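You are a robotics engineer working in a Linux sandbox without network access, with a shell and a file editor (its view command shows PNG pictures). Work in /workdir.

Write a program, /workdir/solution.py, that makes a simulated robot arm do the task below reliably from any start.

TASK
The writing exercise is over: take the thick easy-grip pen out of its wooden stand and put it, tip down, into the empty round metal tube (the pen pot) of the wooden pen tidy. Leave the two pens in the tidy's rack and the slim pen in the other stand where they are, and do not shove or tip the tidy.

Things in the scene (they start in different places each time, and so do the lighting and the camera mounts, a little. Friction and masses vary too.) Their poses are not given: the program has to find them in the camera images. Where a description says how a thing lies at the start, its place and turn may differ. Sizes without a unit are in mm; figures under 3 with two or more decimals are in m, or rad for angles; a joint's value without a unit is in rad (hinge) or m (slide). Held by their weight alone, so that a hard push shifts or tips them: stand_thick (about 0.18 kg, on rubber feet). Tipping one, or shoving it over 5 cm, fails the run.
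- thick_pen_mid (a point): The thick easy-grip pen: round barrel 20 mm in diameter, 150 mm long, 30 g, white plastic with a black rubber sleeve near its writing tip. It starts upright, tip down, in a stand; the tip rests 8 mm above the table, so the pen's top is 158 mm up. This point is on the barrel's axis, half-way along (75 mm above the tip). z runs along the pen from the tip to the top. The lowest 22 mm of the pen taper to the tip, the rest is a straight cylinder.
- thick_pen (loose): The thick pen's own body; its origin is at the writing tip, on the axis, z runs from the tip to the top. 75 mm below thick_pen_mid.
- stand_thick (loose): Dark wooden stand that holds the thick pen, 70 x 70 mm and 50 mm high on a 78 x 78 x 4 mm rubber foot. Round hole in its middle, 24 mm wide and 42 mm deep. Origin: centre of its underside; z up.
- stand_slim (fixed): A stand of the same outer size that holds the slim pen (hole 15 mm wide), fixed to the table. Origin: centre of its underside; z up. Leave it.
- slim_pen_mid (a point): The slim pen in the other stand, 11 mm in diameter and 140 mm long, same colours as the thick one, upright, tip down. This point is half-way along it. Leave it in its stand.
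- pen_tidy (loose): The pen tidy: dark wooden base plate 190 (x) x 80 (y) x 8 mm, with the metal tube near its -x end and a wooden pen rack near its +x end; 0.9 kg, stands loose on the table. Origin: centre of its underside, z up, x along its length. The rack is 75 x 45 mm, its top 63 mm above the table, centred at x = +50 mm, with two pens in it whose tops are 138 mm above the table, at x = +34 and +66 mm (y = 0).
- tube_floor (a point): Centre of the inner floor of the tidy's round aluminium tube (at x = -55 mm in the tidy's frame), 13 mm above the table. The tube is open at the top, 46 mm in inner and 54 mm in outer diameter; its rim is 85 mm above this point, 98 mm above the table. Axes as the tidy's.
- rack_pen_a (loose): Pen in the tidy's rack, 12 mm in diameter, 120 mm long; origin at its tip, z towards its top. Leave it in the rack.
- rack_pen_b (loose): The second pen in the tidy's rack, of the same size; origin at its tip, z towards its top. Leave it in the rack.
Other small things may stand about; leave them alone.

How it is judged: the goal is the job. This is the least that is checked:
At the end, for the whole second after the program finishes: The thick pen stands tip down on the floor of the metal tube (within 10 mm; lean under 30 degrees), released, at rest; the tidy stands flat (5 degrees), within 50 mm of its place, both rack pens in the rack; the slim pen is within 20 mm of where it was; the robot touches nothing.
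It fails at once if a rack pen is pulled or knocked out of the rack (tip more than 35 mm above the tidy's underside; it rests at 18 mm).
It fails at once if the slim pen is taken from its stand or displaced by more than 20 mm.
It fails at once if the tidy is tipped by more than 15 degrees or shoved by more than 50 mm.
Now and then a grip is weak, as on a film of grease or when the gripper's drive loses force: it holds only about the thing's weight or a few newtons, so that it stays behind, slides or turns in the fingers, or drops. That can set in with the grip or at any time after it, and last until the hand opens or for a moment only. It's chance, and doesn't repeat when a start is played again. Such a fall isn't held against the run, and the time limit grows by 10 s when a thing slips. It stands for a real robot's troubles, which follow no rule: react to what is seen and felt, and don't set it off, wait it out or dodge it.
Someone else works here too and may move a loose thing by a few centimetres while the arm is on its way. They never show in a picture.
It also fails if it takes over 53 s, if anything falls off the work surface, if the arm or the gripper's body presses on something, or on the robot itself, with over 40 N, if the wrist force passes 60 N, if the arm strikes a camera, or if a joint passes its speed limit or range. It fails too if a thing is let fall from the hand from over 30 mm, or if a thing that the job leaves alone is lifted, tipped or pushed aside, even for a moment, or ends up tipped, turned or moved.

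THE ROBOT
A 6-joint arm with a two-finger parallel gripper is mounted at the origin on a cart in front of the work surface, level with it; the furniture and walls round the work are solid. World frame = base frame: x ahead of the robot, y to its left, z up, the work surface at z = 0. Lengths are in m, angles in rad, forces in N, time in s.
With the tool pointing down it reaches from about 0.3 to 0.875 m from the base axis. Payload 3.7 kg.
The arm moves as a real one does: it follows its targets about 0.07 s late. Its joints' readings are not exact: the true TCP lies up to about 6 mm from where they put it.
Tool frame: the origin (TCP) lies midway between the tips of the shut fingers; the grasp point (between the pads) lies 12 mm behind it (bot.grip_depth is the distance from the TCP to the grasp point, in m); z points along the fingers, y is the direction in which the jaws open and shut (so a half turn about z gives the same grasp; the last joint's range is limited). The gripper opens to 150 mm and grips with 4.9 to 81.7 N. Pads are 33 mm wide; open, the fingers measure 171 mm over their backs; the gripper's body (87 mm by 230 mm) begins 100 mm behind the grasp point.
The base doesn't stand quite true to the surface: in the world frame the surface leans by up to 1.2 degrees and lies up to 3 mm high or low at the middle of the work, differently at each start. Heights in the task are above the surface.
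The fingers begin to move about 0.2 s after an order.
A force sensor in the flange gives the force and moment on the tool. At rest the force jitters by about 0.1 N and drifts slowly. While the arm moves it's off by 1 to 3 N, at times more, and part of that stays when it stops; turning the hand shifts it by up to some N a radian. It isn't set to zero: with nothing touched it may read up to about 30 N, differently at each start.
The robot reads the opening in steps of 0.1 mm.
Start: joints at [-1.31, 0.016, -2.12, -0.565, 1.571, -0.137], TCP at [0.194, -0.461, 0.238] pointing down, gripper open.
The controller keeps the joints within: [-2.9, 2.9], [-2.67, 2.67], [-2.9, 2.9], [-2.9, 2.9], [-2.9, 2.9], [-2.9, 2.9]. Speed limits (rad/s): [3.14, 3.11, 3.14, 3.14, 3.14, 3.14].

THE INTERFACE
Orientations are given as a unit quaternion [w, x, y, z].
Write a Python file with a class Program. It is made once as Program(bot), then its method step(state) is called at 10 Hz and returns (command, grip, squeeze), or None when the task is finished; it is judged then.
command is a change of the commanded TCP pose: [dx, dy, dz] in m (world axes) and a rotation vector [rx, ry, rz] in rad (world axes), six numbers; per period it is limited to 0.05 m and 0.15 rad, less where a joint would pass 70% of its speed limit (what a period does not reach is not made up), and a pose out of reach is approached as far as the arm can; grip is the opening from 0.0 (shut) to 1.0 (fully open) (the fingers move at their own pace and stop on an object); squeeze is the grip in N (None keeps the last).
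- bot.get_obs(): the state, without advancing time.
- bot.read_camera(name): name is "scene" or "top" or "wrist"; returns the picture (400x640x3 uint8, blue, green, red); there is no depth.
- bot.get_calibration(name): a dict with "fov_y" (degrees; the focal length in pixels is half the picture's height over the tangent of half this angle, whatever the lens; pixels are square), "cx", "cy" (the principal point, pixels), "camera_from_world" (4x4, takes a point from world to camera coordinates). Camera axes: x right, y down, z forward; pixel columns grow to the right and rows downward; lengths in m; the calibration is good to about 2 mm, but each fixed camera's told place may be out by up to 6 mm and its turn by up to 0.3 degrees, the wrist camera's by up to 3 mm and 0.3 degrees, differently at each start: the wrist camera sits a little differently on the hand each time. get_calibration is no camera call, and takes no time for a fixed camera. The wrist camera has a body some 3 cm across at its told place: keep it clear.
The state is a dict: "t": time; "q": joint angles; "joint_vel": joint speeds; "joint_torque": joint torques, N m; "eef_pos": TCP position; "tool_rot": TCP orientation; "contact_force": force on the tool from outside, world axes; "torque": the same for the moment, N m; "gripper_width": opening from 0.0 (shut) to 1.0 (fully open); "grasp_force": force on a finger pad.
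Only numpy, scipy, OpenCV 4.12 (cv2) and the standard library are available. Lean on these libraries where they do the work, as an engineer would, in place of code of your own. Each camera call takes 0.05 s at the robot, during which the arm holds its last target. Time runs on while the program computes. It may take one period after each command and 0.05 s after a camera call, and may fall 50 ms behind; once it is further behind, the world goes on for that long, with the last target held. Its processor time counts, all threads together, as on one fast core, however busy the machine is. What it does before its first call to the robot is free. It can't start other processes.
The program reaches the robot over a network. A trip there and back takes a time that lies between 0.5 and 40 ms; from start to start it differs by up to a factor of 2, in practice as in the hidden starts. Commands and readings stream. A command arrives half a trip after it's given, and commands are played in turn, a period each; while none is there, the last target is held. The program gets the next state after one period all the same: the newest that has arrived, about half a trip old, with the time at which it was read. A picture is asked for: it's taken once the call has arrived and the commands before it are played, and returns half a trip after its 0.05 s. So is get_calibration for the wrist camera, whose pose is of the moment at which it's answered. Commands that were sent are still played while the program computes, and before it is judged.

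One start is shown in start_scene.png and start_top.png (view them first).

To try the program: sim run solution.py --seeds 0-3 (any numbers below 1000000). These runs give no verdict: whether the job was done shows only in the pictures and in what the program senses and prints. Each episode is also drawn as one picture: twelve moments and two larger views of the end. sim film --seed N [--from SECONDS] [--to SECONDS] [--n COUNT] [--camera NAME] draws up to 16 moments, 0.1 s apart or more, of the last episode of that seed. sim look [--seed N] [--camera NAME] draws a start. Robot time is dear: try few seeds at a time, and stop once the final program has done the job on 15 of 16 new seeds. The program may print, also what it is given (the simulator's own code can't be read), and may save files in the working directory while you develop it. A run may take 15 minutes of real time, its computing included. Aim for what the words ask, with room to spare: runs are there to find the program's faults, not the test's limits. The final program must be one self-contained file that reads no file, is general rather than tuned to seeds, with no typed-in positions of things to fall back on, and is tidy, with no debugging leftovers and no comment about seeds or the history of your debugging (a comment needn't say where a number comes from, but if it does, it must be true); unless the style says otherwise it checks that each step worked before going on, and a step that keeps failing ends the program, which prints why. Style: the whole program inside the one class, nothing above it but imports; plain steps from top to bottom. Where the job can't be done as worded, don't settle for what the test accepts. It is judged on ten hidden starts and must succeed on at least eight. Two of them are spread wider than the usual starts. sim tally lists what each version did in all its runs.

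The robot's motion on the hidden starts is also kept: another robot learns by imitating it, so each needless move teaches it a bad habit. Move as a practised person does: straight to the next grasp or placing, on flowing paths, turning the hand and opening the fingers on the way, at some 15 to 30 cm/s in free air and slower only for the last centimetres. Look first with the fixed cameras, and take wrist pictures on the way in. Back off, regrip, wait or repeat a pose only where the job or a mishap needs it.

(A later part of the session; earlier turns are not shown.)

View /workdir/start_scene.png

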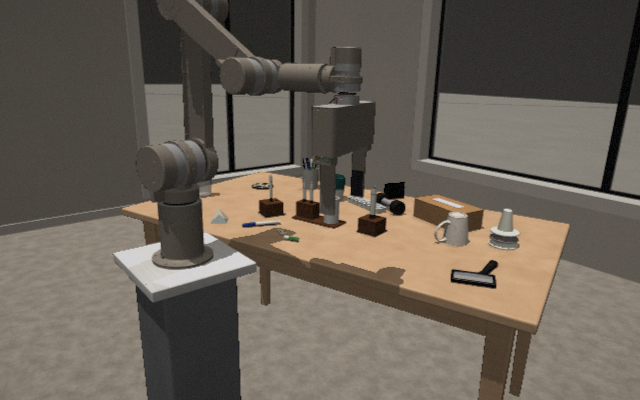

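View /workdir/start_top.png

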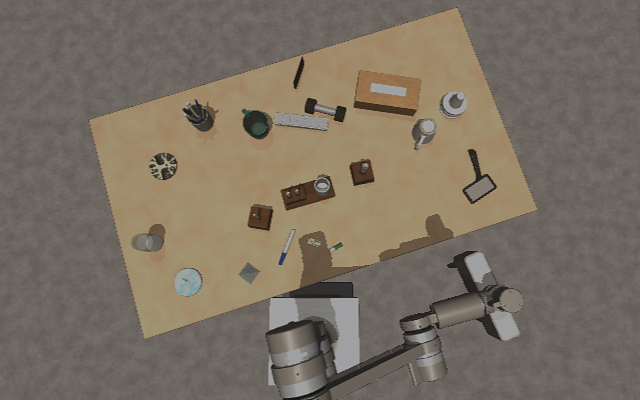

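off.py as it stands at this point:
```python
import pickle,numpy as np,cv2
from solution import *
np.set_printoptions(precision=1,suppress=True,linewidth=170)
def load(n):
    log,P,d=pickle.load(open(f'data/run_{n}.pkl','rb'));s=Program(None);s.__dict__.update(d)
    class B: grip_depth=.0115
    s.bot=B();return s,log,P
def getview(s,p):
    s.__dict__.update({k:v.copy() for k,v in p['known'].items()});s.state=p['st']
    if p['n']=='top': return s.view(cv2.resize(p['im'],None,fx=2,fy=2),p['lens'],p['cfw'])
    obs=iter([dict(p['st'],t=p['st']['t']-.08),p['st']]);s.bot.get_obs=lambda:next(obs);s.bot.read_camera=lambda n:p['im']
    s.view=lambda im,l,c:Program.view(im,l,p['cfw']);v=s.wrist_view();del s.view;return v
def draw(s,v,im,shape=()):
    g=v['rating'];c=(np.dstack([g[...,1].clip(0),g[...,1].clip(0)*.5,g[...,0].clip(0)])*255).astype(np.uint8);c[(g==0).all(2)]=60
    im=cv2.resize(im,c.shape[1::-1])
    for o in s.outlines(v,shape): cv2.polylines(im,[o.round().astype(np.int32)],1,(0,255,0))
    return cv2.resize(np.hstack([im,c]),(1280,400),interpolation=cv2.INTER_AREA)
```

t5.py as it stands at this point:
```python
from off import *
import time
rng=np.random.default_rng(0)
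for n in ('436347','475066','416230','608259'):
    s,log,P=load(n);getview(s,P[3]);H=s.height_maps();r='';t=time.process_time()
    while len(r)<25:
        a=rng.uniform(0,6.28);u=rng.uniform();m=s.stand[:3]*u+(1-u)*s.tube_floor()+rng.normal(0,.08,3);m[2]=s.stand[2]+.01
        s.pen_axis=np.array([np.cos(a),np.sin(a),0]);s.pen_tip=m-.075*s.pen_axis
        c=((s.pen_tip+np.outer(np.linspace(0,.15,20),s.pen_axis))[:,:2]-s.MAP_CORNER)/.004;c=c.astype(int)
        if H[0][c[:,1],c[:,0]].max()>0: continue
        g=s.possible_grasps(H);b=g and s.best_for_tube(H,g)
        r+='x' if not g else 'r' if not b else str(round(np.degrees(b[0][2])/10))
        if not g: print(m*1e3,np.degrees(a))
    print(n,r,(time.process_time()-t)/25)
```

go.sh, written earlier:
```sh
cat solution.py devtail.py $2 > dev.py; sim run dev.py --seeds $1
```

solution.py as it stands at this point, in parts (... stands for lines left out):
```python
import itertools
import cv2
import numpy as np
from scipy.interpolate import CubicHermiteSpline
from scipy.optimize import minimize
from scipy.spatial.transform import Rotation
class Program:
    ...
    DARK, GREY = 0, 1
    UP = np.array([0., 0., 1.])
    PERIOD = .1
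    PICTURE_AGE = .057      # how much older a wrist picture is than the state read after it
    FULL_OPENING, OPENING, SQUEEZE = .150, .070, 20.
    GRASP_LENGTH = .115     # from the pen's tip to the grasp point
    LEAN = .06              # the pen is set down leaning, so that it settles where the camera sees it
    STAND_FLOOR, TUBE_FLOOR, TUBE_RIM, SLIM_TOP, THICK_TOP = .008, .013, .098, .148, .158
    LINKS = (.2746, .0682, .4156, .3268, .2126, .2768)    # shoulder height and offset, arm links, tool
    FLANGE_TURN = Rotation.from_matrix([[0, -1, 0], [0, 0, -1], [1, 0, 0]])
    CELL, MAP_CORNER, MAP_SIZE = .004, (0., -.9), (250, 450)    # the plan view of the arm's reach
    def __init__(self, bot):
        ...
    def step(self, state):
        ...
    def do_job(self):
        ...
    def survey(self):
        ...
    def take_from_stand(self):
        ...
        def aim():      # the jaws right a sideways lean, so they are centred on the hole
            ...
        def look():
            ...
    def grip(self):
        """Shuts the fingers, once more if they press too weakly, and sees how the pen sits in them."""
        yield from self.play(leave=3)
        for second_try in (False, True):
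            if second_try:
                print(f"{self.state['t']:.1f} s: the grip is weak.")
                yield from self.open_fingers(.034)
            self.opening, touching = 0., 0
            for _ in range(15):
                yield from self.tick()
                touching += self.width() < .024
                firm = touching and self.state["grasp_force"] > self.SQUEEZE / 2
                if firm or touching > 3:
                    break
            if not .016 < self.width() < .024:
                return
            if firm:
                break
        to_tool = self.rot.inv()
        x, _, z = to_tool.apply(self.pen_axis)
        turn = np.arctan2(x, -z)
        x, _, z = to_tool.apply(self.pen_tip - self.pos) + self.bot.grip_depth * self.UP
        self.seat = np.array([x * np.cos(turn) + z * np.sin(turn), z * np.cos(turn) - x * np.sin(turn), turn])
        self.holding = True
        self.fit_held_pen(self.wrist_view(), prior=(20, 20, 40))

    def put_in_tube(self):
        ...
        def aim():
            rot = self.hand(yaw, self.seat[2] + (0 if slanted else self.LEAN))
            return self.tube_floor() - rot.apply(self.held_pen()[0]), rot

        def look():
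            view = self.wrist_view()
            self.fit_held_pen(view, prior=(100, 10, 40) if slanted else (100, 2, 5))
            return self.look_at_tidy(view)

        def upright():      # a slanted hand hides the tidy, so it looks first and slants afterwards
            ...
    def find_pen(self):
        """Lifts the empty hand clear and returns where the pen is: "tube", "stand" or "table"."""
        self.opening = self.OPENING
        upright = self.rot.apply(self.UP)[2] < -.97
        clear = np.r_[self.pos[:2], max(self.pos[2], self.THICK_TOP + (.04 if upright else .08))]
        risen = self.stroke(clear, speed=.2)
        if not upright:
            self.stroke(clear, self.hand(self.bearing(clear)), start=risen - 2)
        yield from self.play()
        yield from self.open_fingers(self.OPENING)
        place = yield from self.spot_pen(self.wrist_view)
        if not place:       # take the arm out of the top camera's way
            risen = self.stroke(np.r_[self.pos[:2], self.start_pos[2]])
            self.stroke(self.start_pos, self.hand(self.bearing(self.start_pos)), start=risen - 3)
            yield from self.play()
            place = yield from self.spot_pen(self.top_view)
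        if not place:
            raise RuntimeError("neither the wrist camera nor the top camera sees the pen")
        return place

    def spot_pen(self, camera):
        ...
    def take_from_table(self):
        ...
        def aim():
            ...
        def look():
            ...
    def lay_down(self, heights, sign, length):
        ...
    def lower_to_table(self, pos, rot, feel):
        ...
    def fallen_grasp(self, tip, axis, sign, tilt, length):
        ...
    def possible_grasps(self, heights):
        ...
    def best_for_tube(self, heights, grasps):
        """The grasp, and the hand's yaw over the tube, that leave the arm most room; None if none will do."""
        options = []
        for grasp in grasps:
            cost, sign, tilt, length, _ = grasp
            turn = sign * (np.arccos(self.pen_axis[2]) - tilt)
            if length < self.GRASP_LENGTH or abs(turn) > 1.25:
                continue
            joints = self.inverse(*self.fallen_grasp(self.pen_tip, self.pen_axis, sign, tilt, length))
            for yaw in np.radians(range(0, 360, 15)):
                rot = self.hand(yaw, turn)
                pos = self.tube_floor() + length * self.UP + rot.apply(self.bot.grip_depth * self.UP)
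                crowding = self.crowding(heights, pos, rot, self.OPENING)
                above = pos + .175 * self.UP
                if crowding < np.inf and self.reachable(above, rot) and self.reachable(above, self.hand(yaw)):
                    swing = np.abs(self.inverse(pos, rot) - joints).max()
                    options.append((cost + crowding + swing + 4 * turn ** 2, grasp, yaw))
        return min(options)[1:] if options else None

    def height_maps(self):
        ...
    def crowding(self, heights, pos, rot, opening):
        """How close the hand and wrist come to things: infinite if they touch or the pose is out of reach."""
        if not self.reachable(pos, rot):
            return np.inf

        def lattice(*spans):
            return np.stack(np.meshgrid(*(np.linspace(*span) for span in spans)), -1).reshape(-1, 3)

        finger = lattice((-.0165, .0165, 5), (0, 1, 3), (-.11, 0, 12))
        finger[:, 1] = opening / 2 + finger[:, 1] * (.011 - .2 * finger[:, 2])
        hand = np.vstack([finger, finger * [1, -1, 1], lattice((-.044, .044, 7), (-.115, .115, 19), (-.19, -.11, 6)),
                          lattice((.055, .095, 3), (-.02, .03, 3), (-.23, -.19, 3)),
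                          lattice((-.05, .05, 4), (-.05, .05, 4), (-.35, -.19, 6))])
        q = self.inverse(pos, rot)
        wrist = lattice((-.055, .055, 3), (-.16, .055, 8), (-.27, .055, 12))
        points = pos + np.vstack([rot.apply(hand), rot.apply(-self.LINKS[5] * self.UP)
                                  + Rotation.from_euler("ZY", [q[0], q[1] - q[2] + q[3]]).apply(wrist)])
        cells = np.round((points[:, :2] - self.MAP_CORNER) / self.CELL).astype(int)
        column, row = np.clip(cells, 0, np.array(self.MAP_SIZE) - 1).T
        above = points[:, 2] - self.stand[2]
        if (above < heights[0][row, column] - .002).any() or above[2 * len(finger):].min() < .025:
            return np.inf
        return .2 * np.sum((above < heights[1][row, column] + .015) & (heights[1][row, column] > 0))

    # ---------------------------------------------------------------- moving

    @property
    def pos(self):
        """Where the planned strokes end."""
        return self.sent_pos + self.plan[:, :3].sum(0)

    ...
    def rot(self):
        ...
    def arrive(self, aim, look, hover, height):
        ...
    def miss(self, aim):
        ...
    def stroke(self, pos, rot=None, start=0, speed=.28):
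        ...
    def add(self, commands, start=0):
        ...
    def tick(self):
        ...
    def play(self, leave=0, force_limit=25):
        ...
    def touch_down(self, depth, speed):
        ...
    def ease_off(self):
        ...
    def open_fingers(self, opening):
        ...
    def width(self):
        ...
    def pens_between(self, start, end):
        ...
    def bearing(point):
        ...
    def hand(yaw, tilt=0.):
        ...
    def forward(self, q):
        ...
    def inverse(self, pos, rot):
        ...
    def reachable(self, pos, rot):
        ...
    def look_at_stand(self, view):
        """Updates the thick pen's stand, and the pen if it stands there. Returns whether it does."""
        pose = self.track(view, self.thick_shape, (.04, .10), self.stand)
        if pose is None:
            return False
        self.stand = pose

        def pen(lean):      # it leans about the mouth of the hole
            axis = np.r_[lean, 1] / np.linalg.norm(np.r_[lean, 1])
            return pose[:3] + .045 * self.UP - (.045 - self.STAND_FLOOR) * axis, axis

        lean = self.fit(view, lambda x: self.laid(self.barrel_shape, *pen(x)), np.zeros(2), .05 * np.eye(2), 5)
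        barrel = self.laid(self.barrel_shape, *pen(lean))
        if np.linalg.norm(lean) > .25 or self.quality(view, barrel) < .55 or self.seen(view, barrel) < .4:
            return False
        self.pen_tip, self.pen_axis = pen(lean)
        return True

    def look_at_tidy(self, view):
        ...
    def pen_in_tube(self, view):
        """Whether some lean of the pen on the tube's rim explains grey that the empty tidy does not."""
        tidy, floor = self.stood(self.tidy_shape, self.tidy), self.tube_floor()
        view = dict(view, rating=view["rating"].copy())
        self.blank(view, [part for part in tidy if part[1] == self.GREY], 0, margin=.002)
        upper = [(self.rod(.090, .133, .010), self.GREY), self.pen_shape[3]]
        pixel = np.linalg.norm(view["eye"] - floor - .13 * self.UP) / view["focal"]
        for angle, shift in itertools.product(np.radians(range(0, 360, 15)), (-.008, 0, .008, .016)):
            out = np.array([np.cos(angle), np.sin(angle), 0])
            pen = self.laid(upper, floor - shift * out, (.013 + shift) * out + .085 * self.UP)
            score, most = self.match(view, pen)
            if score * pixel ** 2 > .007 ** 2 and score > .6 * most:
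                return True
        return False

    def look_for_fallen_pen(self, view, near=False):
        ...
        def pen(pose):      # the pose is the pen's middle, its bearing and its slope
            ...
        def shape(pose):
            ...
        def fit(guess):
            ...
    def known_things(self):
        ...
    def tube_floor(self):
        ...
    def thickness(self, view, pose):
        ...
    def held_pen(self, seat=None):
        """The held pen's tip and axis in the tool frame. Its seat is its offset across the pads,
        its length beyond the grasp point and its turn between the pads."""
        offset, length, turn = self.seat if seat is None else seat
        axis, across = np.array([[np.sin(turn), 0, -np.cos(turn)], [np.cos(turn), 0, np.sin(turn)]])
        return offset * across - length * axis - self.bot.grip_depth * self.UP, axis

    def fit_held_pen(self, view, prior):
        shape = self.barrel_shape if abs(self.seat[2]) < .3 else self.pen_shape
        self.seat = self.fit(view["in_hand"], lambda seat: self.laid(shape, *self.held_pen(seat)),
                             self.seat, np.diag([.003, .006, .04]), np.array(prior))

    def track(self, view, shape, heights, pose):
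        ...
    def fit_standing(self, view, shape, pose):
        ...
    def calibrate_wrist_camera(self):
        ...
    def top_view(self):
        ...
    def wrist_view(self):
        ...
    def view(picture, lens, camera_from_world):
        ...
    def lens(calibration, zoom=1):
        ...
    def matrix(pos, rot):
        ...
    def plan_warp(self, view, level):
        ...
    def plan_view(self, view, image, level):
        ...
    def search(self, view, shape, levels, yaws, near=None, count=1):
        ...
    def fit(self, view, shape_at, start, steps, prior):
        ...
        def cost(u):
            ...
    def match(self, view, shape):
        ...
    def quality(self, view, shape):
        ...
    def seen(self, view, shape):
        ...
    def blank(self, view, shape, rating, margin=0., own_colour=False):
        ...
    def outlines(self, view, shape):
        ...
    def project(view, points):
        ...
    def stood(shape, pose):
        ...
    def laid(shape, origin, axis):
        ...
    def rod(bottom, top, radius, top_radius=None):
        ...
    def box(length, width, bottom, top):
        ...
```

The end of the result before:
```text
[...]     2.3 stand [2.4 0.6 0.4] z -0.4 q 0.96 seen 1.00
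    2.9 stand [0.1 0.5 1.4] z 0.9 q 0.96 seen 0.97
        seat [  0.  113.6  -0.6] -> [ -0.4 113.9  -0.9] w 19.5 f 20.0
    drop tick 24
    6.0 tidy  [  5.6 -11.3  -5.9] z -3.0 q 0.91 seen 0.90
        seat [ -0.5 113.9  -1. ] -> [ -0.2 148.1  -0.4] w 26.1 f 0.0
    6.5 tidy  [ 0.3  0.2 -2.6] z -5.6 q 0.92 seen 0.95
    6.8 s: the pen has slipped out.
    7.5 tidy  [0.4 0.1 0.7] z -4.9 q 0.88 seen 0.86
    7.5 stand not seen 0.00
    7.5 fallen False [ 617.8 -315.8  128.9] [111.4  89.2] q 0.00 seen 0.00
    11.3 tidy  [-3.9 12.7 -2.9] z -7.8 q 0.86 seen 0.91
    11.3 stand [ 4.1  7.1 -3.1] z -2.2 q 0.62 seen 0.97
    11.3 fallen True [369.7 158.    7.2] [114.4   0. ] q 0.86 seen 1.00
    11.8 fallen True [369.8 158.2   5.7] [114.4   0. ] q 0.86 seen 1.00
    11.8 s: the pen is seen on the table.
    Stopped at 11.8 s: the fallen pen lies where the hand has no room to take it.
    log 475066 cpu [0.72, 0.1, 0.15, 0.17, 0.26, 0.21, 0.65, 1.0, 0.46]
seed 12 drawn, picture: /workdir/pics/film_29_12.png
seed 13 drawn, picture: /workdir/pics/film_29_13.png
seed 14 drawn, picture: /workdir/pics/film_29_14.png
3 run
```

```bash
cd /workdir; python3 -c "
from off import *
I=[]
for n,ids in(('416230',(11,12,13)),('436347',(-6,))):
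  s,log,P=load(n)
  for i in ids:
    v=getview(s,P[i]);im=P[i]['im'].copy()
    if s.holding:
      for o in s.outlines(v['in_hand'],s.laid(s.pen_shape,*s.held_pen())): cv2.polylines(im,[o.round().astype(np.int32)],1,(0,0,255))
    I.append(draw(s,v['in_hand'] if s.holding else v,im,[] if s.holding else s.known_things()+s.laid(s.pen_shape,s.pen_tip,s.pen_axis)))
cv2.imwrite('m.png',np.vstack(I))
s,log,P=load('416230')
for l in log[::2]:
  if 14<l['t']<23: print('%.2f'%l['t'],l['eef_pos']*1e3,l['contact_force'],round(l['gripper_width']*150,1),np.degrees(l['q']))
for n in ('436347','475066'):
  s,log,P=load(n);getview(s,P[-6]);H=s.height_maps()
  for tilt in (-30,0,20,40):
    for L in (.04,.075,.12):
      p,r=s.fallen_grasp(s.pen_tip,s.pen_axis,1,np.radians(tilt),L);print(tilt,L,s.reachable(p,r),s.crowding(H,p,r,.032),np.degrees(s.inverse(p,r)),p[2]-s.stand[2])
"
```

View /workdir/m.png

View /workdir/pics/film_29_12.png

```text
14.18 [416.8 295.2  25. ] [ 7.3  8.7 -3.6] 19.5 [  46.6   37.6 -124.5  -56.7   52.5  -66.2]
14.38 [417.7 296.2  74.7] [ 6.6  8.7 -1.3] 19.5 [  46.6   30.  -123.4  -48.3   52.5  -66.2]
14.58 [418.  296.5 127. ] [ 7.1  9.9 -2.5] 19.5 [  46.6   22.8 -121.   -38.8   52.5  -66.2]
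14.78 [417.9 296.4 178.4] [ 5.7  9.  -1.4] 19.5 [  46.6   16.6 -117.4  -29.1   52.5  -66.2]
14.98 [417.9 296.4 229.8] [ 6.1  8.1 -2.9] 19.5 [  46.6   11.7 -112.7  -19.4   52.5  -66.2]
15.18 [419.1 297.8 276.6] [ 4.6  9.5 -1.9] 19.5 [  46.3    8.3 -107.3  -11.1   53.3  -67.3]
15.38 [426.4 302.5 292.4] [ 7.  10.  -1.7] 19.5 [  44.1    7.8 -103.6   -8.8   57.7  -73.9]
15.58 [436.5 307.4 291.2] [ 7.   9.9 -2.7] 19.5 [  40.9    8.3 -101.7   -9.6   63.9  -83.2]
15.78 [447.2 313.6 291.2] [ 6.   9.7 -3.2] 19.5 [  37.7    8.6 -100.6  -11.3   70.1  -92.6]
15.98 [457.8 319.9 291.2] [ 6.5 10.3 -2.7] 19.5 [  34.6    8.7 -100.3  -13.6   76.4 -101.9]
16.18 [469.  326.6 292.2] [ 6.3 10.7 -2.3] 19.5 [  31.6    8.8 -100.6  -16.6   82.7 -111.1]
16.38 [479.  331.7 290.5] [ 6.4 10.1 -1. ] 19.5 [  28.9    8.9 -101.9  -20.2   88.2 -119.3]
16.66 [481.3 334.2 277.7] [ 6.8 11.2 -1.3] 19.5 [  28.     9.6 -103.8  -23.4   90.1 -122. ]
16.86 [477.  333.  268.2] [ 4.8 10.1 -1.6] 19.5 [  27.1   11.  -101.6  -19.1   92.3 -124.1]
17.06 [478.9 333.4 270.5] [ 5.7  9.3 -1.7] 19.5 [  24.5   14.6  -92.7   -6.4   97.6 -129.2]
17.26 [479.3 333.2 270.1] [ 5.4 10.2 -2.8] 19.5 [  21.7   19.3  -83.5    6.4  103.3 -134.6]
17.46 [479.3 333.1 270. ] [ 4.3 10.5 -2. ] 19.5 [  19.    24.4  -75.    18.2  109.  -140. ]
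17.66 [479.4 333.1 269.9] [ 4.4 10.4 -2.4] 19.5 [  16.4   29.4  -67.5   29.   114.8 -145.4]
17.86 [479.6 333.  269.6] [ 3.6 10.6 -2.2] 19.5 [  13.8   34.   -61.4   38.6  120.5 -150.6]
18.06 [480.6 332.4 265.6] [ 4.6 11.  -2. ] 19.5 [  12.2   36.7  -58.8   43.5  124.1 -153.9]
18.26 [479.5 332.6 245.6] [ 5.9 11.4 -1.3] 19.5 [  12.1   37.2  -61.6   40.7  124.5 -154.3]
18.46 [478.9 332.5 214.9] [ 5.3 11.5 -2.2] 19.5 [  12.1   38.1  -65.5   36.   124.5 -154.3]
18.66 [478.9 332.5 184.3] [ 5.8 10.1 -2.5] 19.5 [  12.1   39.4  -68.8   31.5  124.5 -154.3]
18.86 [478.9 332.5 153.8] [ 5.4 11.6 -2.2] 19.5 [  12.1   40.9  -71.6   27.2  124.5 -154.3]
19.06 [478.4 332.4 126. ] [ 5.2 11.3 -2.3] 19.5 [  12.1   42.6  -73.7   23.5  124.5 -154.3]
19.26 [481.3 334.4 118.8] [ 6.1  8.8 19.7] 19.5 [  12.1   43.1  -74.2   22.1  124.9 -154.3]
19.46 [479.8 333.5 119.8] [ 6.3 12.1  1.6] 19.5 [  12.1   43.   -74.2   22.4  124.7 -154.3]
19.66 [479.  332.7 119.5] [ 5.4 10.9 -1.5] 26.7 [  12.1   43.   -74.2   22.5  124.5 -154.3]
19.86 [478.6 332.7 119.7] [ 5.8 11.  -2.1] 60.5 [  12.1   43.   -74.1   22.6  124.5 -154.3]
20.06 [477.9 332.6 133.2] [ 5.2 12.2 -2.2] 69.9 [  12.1   42.2  -73.1   24.6  124.5 -154.3]
20.26 [479.1 332.9 171.7] [ 7.1  9.9 -0.8] 70.0 [  12.1   40.   -69.9   29.7  124.5 -154.3]
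20.46 [479.4 333.  211.3] [ 4.5 10.4 -0.8] 70.0 [  12.1   38.3  -65.9   35.5  124.5 -154.3]
20.66 [480.3 333.1 236.7] [ 6.2 11.1 -1.6] 70.0 [  12.2   37.3  -63.    38.8  124.3 -152.9]
20.86 [479.3 332.8 238.5] [ 5.4 10.6 -2.4] 70.0 [  13.    36.   -64.1   36.5  122.3 -144.9]
21.06 [478.9 333.1 238.6] [ 5.6 10.9 -2.1] 70.0 [  14.2   34.   -66.6   32.3  119.7 -133.7]
21.26 [478.9 333.1 238.6] [ 5.4 10.3 -2.4] 70.0 [  15.4   31.9  -69.3   27.8  117.  -122.4]
21.46 [478.9 333.1 238.6] [ 6.4  9.9 -2.6] 70.0 [  16.6   29.7  -72.3   23.1  114.3 -111.1]
21.66 [478.9 333.1 238.6] [ 5.3  8.6 -2.2] 70.0 [ 17.8  27.5 -75.7  18.2 111.7 -99.7]
21.86 [478.9 333.1 238.6] [ 7.1  8.4 -2.8] 70.0 [ 19.1  25.3 -79.2  13.1 109.  -88.4]
22.06 [478.9 333.1 238.6] [ 7.   9.  -3.5] 70.0 [ 20.3  23.  -83.    7.7 106.4 -77. ]
22.26 [478.9 333.1 238.6] [ 6.8  8.2 -3.1] 70.0 [ 21.5  20.8 -86.9   2.1 103.7 -65.7]
22.46 [478.9 333.1 238.6] [ 7.3  7.4 -2.6] 70.0 [ 22.8  18.7 -90.9  -3.6 101.1 -54.3]
22.66 [478.9 333.1 238.6] [ 7.   7.5 -3.3] 70.0 [ 24.1  16.7 -95.1  -9.7  98.5 -42.9]
22.86 [479.  333.1 238.6] [ 7.1  7.3 -2.6] 70.0 [ 25.3  14.9 -99.3 -15.9  95.8 -31.5]
-30 0.04 True inf [  17.4   47.7 -106.7  -59.5   60.4  100. ] 0.006282197012559383
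-30 0.075 True inf [  14.3   48.1 -108.3  -63.1   60.2   96.5] 0.006282197012559383
-30 0.12 True inf [  10.4   48.8 -109.8  -67.5   60.    91.9] 0.006282197012559383
0 0.04 True inf [   5.7   45.1 -110.9  -66.    90.    87. ] -0.0019678029874406157
0 0.075 True 0.0 [   2.6   45.  -111.1  -66.1   90.    83.9] -0.0019678029874406157
0 0.12 True 0.4 [  -1.4   45.1 -110.8  -65.9   90.    79.9] -0.0019678029874406157
20 0.04 True 0.0 [  -2.4   44.7 -110.5  -61.2  109.6   78.2] 0.0036755293774329185
20 0.075 True 0.8 [  -5.4   44.4 -109.7  -59.   109.4   75. ] 0.0036755293774329185
20 0.12 True 2.0 [  -9.2   44.3 -108.   -56.   109.    71. ] 0.0036755293774329185
40 0.04 True 1.8 [  -9.2   46.4 -107.   -49.   127.7   67.1] 0.008638192572387283
40 0.075 True 4.0 [ -12.1   46.2 -105.   -44.5  126.9   63.6] 0.008638192572387283
40 0.12 True inf [ -15.7   46.2 -101.7  -38.9  125.8   59.4] 0.008638192572387283
-30 0.04 True inf [ -13.    29.  -141.9  -61.5  113.4 -131.5] 0.00759348088375613
-30 0.075 True inf [  -9.3   29.7 -145.1  -67.   114.6 -127.7] 0.00759348088375613
-30 0.12 True 1.4000000000000001 [  -4.2   31.6 -148.7  -74.9  116.  -122.2] 0.00759348088375613
0 0.04 True inf [   2.4   40.2 -153.  -103.2   90.  -112. ] -0.0006565191162438691
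0 0.075 True inf [   7.1   40.7 -154.2 -104.8   90.  -107.3] -0.0006565191162438691
0 0.12 True 0.0 [  13.4   41.  -154.8 -105.8   90.  -101.1] -0.0006565191162438691
20 0.04 True inf [  14.9   48.2 -154.5 -116.1   70.3 -100.1] 0.004986813248629665
20 0.075 True inf [  19.9   46.  -154.4 -112.    70.1  -94.8] 0.004986813248629665
20 0.12 True 1.4000000000000001 [  26.4   42.8 -153.3 -105.4   70.   -88. ] 0.004986813248629665
40 0.04 True inf [  26.3   54.  -152.2 -114.6   50.   -87.5] 0.00994947644358403
40 0.075 True inf [  31.2   48.9 -151.1 -104.3   50.3  -81.2] 0.00994947644358403
40 0.12 True inf [  37.3   42.9 -148.4  -90.7   51.2  -73.4] 0.00994947644358403
```

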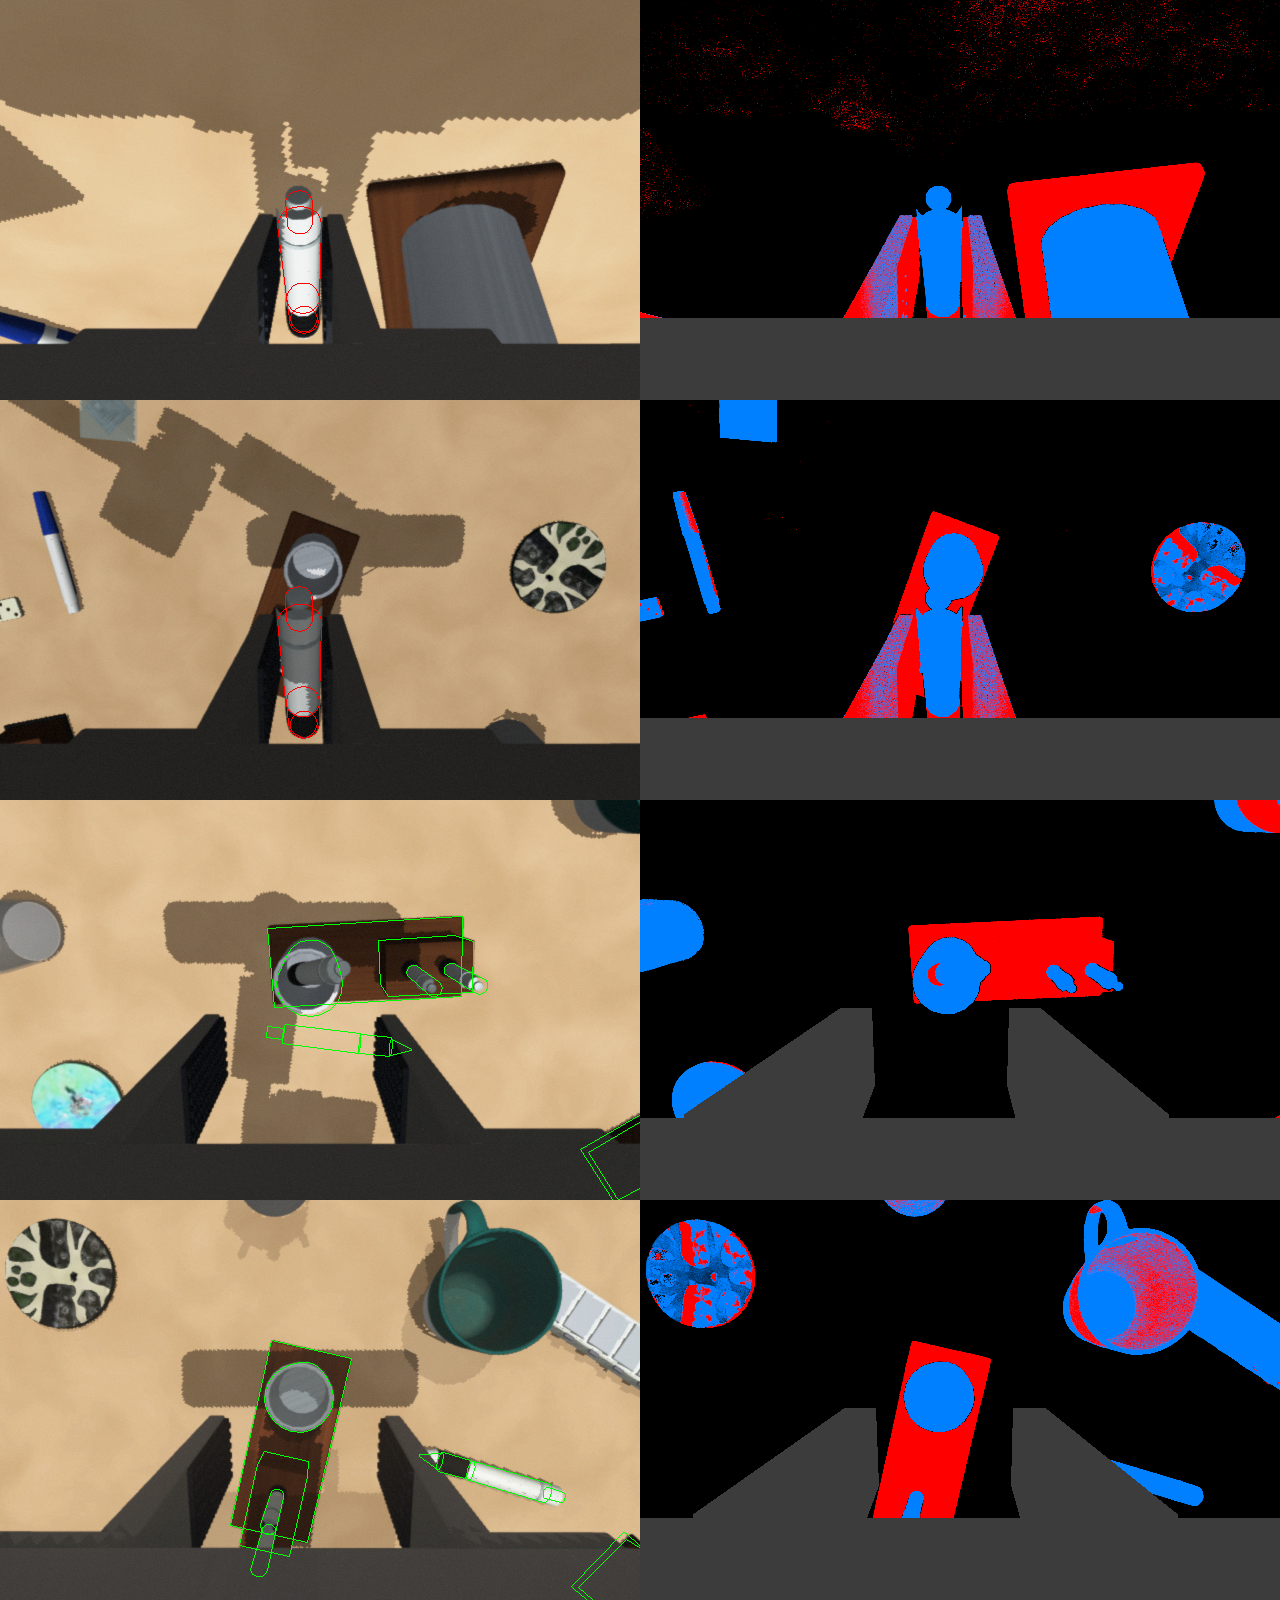

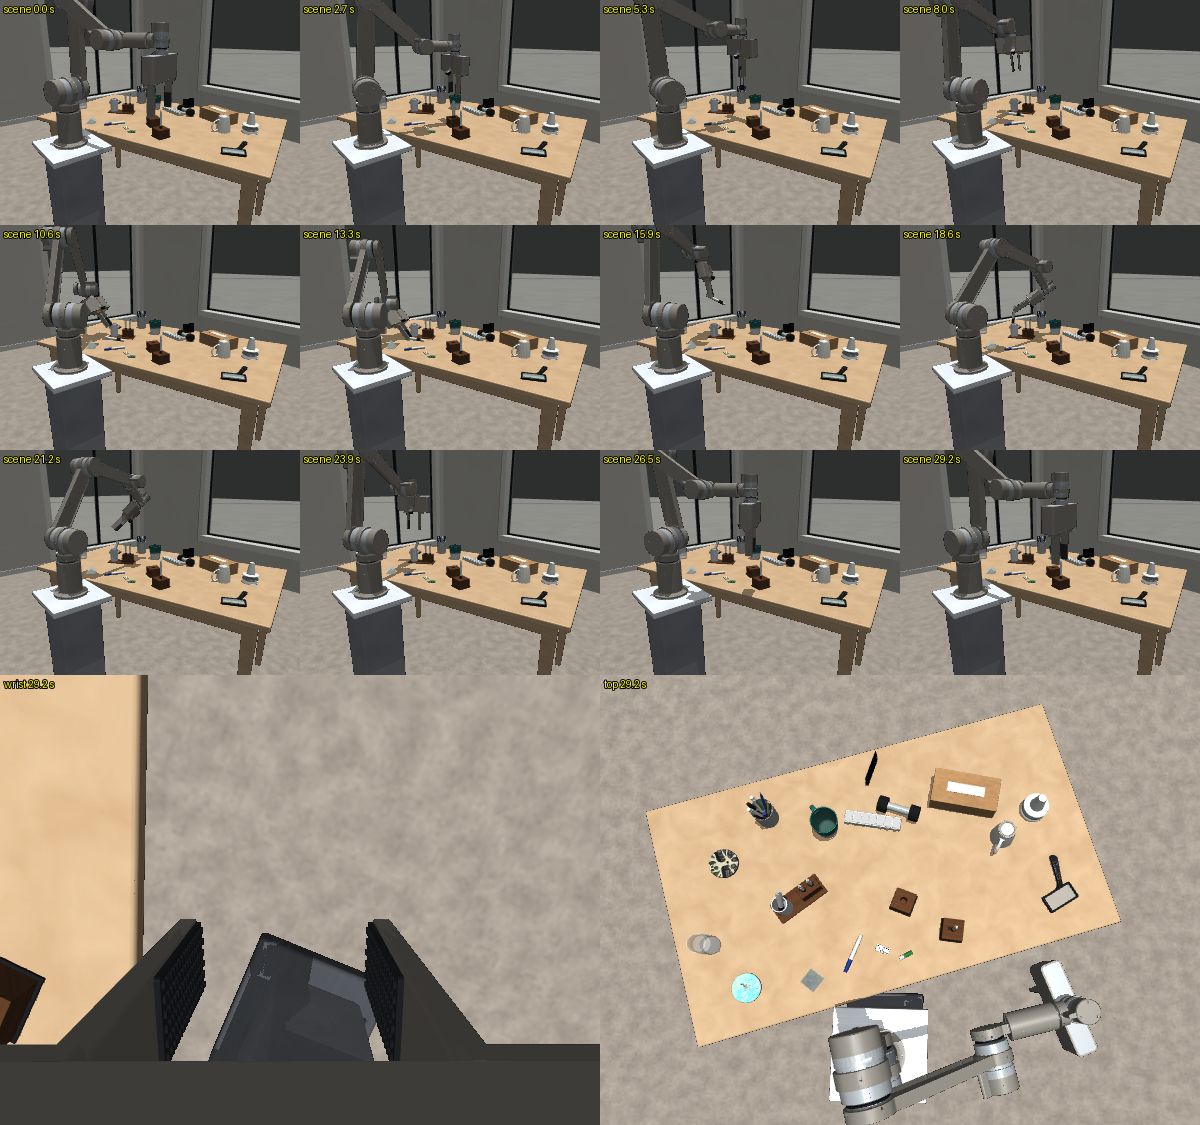

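```bash
cd /workdir; python3 - <<'E'
s=open('solution.py').read()
def rep(a,b):
    global s
    assert s.count(a)==1,a
    s=s.replace(a,b)
def between(a,b,new):
    global s
    i=s.index(a);j=s.index(b,i);s=s[:i]+new+s[j:]
between('''        if (above < heights[0]''','''    # ---------------------------------------------------------------- moving''','''        touching, close = ((above < level[row, column] + gap) & (level[row, column] > 0)
                           for level, gap in zip(heights, (0, .015)))
        return np.inf if touching.any() or above[2 * len(finger):].min() < .025 else .2 * close.sum()

''')
rep("self.seat[2] + (0 if slanted else self.LEAN))","self.seat[2] + self.LEAN)")
rep("rot = self.hand(yaw, turn)\n","rot = self.hand(yaw, turn + self.LEAN)\n")
rep("abs(turn) > 1.25","abs(turn + self.LEAN) > 1.3")
rep('''            self.fit_held_pen(view, prior=(100, 10, 40) if slanted else (100, 2, 5))
''','''            if self.held_quality(view) < self.seat_quality - .07:       # it has slid or turned
                self.fit_held_pen(view, prior=(100, 2, 5))
''')
rep("self.fit_held_pen(self.wrist_view(), prior=(20, 20, 40))","self.fit_held_pen(self.wrist_view(), prior=(20, 20, 40) if abs(turn) < .3 else (100, 100, 200))")
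between('''    def fit_held_pen''','''    def track''','''    def held_quality(self, view, seat=None):
        return self.quality(view["in_hand"], self.laid(self.barrel_shape, *self.held_pen(seat)))

    def fit_held_pen(self, view, prior):
        seat = self.fit(view["in_hand"], lambda seat: self.laid(self.barrel_shape, *self.held_pen(seat)),
                        self.seat, np.diag([.003, .006, .04]), np.array(prior))
        quality = self.held_quality(view, seat)
        if quality > .5 and seat[1] < .16:
            self.seat, self.seat_quality = seat, quality

''')
rep('''        self.holding = True
''','''        self.holding, self.seat_quality = True, 1.
''')
rep('''            self.stroke(clear, self.hand(self.bearing(clear)), start=risen - 2)
''','''            rot = self.hand(self.bearing(self.rot.apply([0, 1, 0])) + np.pi / 2)
            self.stroke(clear, rot if self.reachable(clear, rot) else self.hand(self.bearing(clear)), start=risen - 2)
''')
rep('''self.seen(view, barrel) < .4:
            return False''','''self.seen(view, barrel) < .4:
            self.stand = self.fit_standing(view, self.stand_shape, pose)[0]
            return False''')
rep("score * pixel ** 2 > .007 ** 2","score * pixel ** 2 > .006 ** 2")
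open('solution.py','w').write(s)
E
python3 t5.py; sh go.sh 13-16 drop.py | grep -v "thickness\|drawn"
```

```text
[783.  364.6   6.5] 320.3362875057262
[733.  282.2   6.5] 241.7955138690157
[617.7 -26.9   6.5] 347.60603825275666
436347 3rr4rrxrxrrrrxr453r244rr2 0.16206525628000001
[733.3  69.2   9.1] 100.77854832901932
[712.6 176.1   9.1] 351.013832921213
[ 708.2 -338.9    9.1] 206.73553440740088
475066 r5rr3524rxr22r23x32r33x4r 0.18931767011999998
[623.2 282.6   8.5] 295.93771282501285
[496.8 219.4   8.5] 138.58454462830773
416230 r2rr2r2r34455rr4xrrr53x32 0.18243314475999994
[545.1 -76.9   0.4] 236.7535770743403
[478.8 -79.4   0.4] 321.7706974714458
608259 44rxrrrrrrrx53r353r5533rr 0.15584016400000003
seed 13: ran (9.39 s, 0.38 s of it while the program computed)
  peaks (forces smoothed over 0.04 s; joint_speed as a share of its limit): {'wrist_N': 3.21, 'joint_speed': 0.26}
  printed:
    2.1 stand [-7.3 -7.7 -2.4] z -5.1 q 0.96 seen 0.96
    2.8 stand [ 0.   1.1 -0.8] z -5.9 q 0.96 seen 1.01
    3.3 stand [0.9 1.3 1.2] z -4.7 q 0.96 seen 0.97
        seat [ -0.  113.8   0.4] -> [  1.1 111.    0.4] w 19.5 f 20.0
    drop tick 18
    5.9 tidy  [-2.5 -6.3 -5.2] z -4.0 q 0.93 seen 0.82
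        seat [  1.1 111.    0.4] -> [  1.6 143.6   1.1] w 26.1 f 0.0
    6.3 tidy  [ 0.6 -3.3 -0. ] z -4.1 q 0.96 seen 0.52
    6.6 s: the pen has slipped out.
    7.3 tidy  [-0.4  2.6  1.4] z -2.7 q 0.87 seen 0.79
    7.3 s: the pen is seen in the tube.
    log 436347 cpu [0.77, 0.18, 0.15, 0.13, 0.19, 0.24, 0.18]
seed 14: ran (23.03 s, 0.46 s of it while the program computed)
  peaks (forces smoothed over 0.04 s; joint_speed as a share of its limit): {'wrist_N': 8.41, 'joint_speed': 0.41}
  printed:
    1.7 stand [-4.6 -9.  -0.2] z -1.1 q 0.98 seen 0.96
    2.3 stand [2.4 0.5 0.9] z -0.2 q 0.95 seen 1.00
    2.9 stand [-0.1  0.4  0. ] z -0.1 q 0.97 seen 0.97
        seat [  0.  115.   -0.9] -> [ -0.5 115.9  -1.1] w 19.5 f 20.0
    drop tick 15
    5.9 s: the pen has slipped out.
    6.6 tidy  [  5.6 -11.9  -5.6] z -2.7 q 0.92 seen 0.87
    6.6 stand not seen 0.00
    6.6 fallen True [604.1 122.2  17.5] [98.8  0. ] q 0.96 seen 0.97
    7.0 fallen True [604.3 122.5  19.3] [99.  0.] q 0.94 seen 0.99
    7.0 s: the pen is seen on the table.
    grasp 29 [  0.3   1.   30.  120.   50. ] 75
    9.5 fallen True [602.9 128.7  16.5] [99.4  0. ] q 0.95 seen 0.98
    9.9 fallen True [602.8 127.4  14.3] [99.5  0. ] q 0.93 seen 0.98
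    touch False [-2.  -2.3 -1.8 -1.9 -1.3 -1.4 -1.6 -2.1 -2.2 -1.9 -1.9 -1.9 -1.6 -1.5 -1.5 -1.3 -1.5] tip-floor [603.7 121.2   8. ]
        seat [  2.2 120.   60. ] -> [  3.7 117.4  60. ] w 19.5 f 20.0
    15.2 tidy  [ 1.5 -0.1 -3.4] z -6.0 q 0.95 seen 0.96
    touch True [-2.1 -1.2 -0.7 -1.   4.9  6.8 -1.3] tip-floor [ 1.  -0.8  7.5]
    20.9 tidy  [-0.8 -0.2  0.4] z -5.7 q 0.92 seen 0.95
    20.9 s: the pen is seen in the tube.
    log 475066 cpu [0.86, 0.19, 0.18, 0.16, 0.56, 0.46, 0.19, 0.15, 0.2, 0.23]
seed 15: ran (26.23 s, 0.68 s of it while the program computed)
  peaks (forces smoothed over 0.04 s; joint_speed as a share of its limit): {'wrist_N': 21.5, 'joint_speed': 0.29}
  printed:
    2.9 stand [ 2.2 -5.6 -4.2] z -6.9 q 0.92 seen 0.94
    3.5 stand [ 0.2 -4.8  0.6] z -6.4 q 0.95 seen 0.99
    4.0 stand [1.  0.  5.2] z -1.1 q 0.98 seen 0.97
        seat [  0.  109.8  -0.4] -> [ -0.1 109.1  -0.6] w 19.5 f 20.0
    drop tick 24
        seat [ -0.1 109.1  -0.6] -> [ -0.7 141.   -0.2] w 25.3 f 0.0
    7.5 tidy  [ -3.3 -11.3  -7.6] z -7.9 q 0.84 seen 0.74
    7.8 s: the pen has slipped out.
    8.5 tidy  [ 0.1  4.8 -1.3] z -9.2 q 0.92 seen 0.96
    8.5 stand not seen 0.00
    8.5 fallen True [ 344.3 -331.9    8.3] [-122.1    0. ] q 0.94 seen 0.84
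    9.0 fallen True [ 345.  -332.3   13.8] [-122.7    0. ] q 0.93 seen 0.87
    9.0 s: the pen is seen on the table.
    grasp 14 [  1.8   1.   50.  120.   50. ] 225
    11.9 fallen True [ 333.1 -344.8   24.2] [-122.1    6.9] q 0.80 seen 0.99
    12.4 fallen True [ 340.6 -334.     6. ] [-121.9    0. ] q 0.88 seen 0.99
    12.8 fallen True [ 342.  -332.     3.9] [-121.9    0. ] q 0.89 seen 0.99
    13.4 fallen True [ 344.3 -329.2    1.8] [-121.6    0. ] q 0.90 seen 1.00
    touch True [ 4.5  5.3  4.8  5.   5.2  5.   4.8  4.7  5.1  5.5  5.1  4.7  4.2  4.9 18.  26.4 16.6] tip-floor [ 349.3 -322.     1.9]
        seat [  8.5 119.6  40.7] -> [ 11.  119.4  29.5] w 19.4 f 20.0
    19.4 tidy  [ 1.4 -0.3 -1.5] z -10.7 q 0.92 seen 0.92
    touch True [ 0.4  0.7  5.6 10.4  3.7] tip-floor [ 0.5 -0.5  9.7]
    24.1 tidy  [0.3 0.8 0.2] z -10.5 q 0.90 seen 0.94
    24.1 s: the pen is seen in the tube.
    log 511024 cpu [1.04, 0.14, 0.18, 0.17, 0.26, 0.63, 1.06, 0.18, 0.16, 0.22, 0.19, 0.2, 0.2]
seed 16: ran (15.94 s, 0.67 s of it while the program computed)
  peaks (forces smoothed over 0.04 s; joint_speed as a share of its limit): {'wrist_N': 13.52, 'joint_speed': 0.3}
  printed:
    2.1 stand [-1.6  0.6 -0.3] z -0.5 q 0.97 seen 0.95
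    2.7 stand [-0.2  0.8 -2.1] z -2.7 q 0.94 seen 1.01
    3.3 stand [1.  1.8 1.1] z -1.6 q 0.95 seen 0.97
        seat [ -0.  113.9   0. ] -> [  0.8 112.5  -0.1] w 19.5 f 20.0
    drop tick 8
    5.4 s: the pen has slipped out.
    6.1 tidy  [ 1.2  1.3 -4.4] z -6.9 q 0.91 seen 0.85
    6.1 stand [ 0.4 -7.  -3. ] z -4.6 q 0.61 seen 0.96
    6.1 fallen True [578.8  99.7   7.9] [94.  0.] q 0.96 seen 1.01
    6.6 fallen True [579.  100.    9.3] [93.9  0. ] q 0.95 seen 1.01
    6.6 s: the pen is seen on the table.
    grasp 18 [ -3.7  -1.  -30.   75.   50. ] None
    9.5 fallen True [578.3 114.8   5.4] [94.2  0. ] q 0.93 seen 1.01
    9.9 fallen True [578.2 113.1  10. ] [94.3  0. ] q 0.91 seen 1.00
    10.4 fallen True [578.4 112.3  12.3] [94.2  0. ] q 0.90 seen 1.00
    touch True [ 1.3  1.8  1.8  1.9  1.7  1.9  2.3  2.8  2.3  2.5  2.4  1.6  1.8  1.9  2.2  1.8  8.3 14.6  5.1] tip-floor [581.5  72.5   6.4]
        seat [  -4.9   74.4 -120. ] -> [  -4.6   69.3 -120.1] w 19.4 f 20.0
    Stopped at 13.9 s: there is no clear place to lay the pen.
    log 564295 cpu [0.8, 0.14, 0.16, 0.19, 0.96, 0.33, 0.15, 0.2, 0.21, 0.13]
4 run
```

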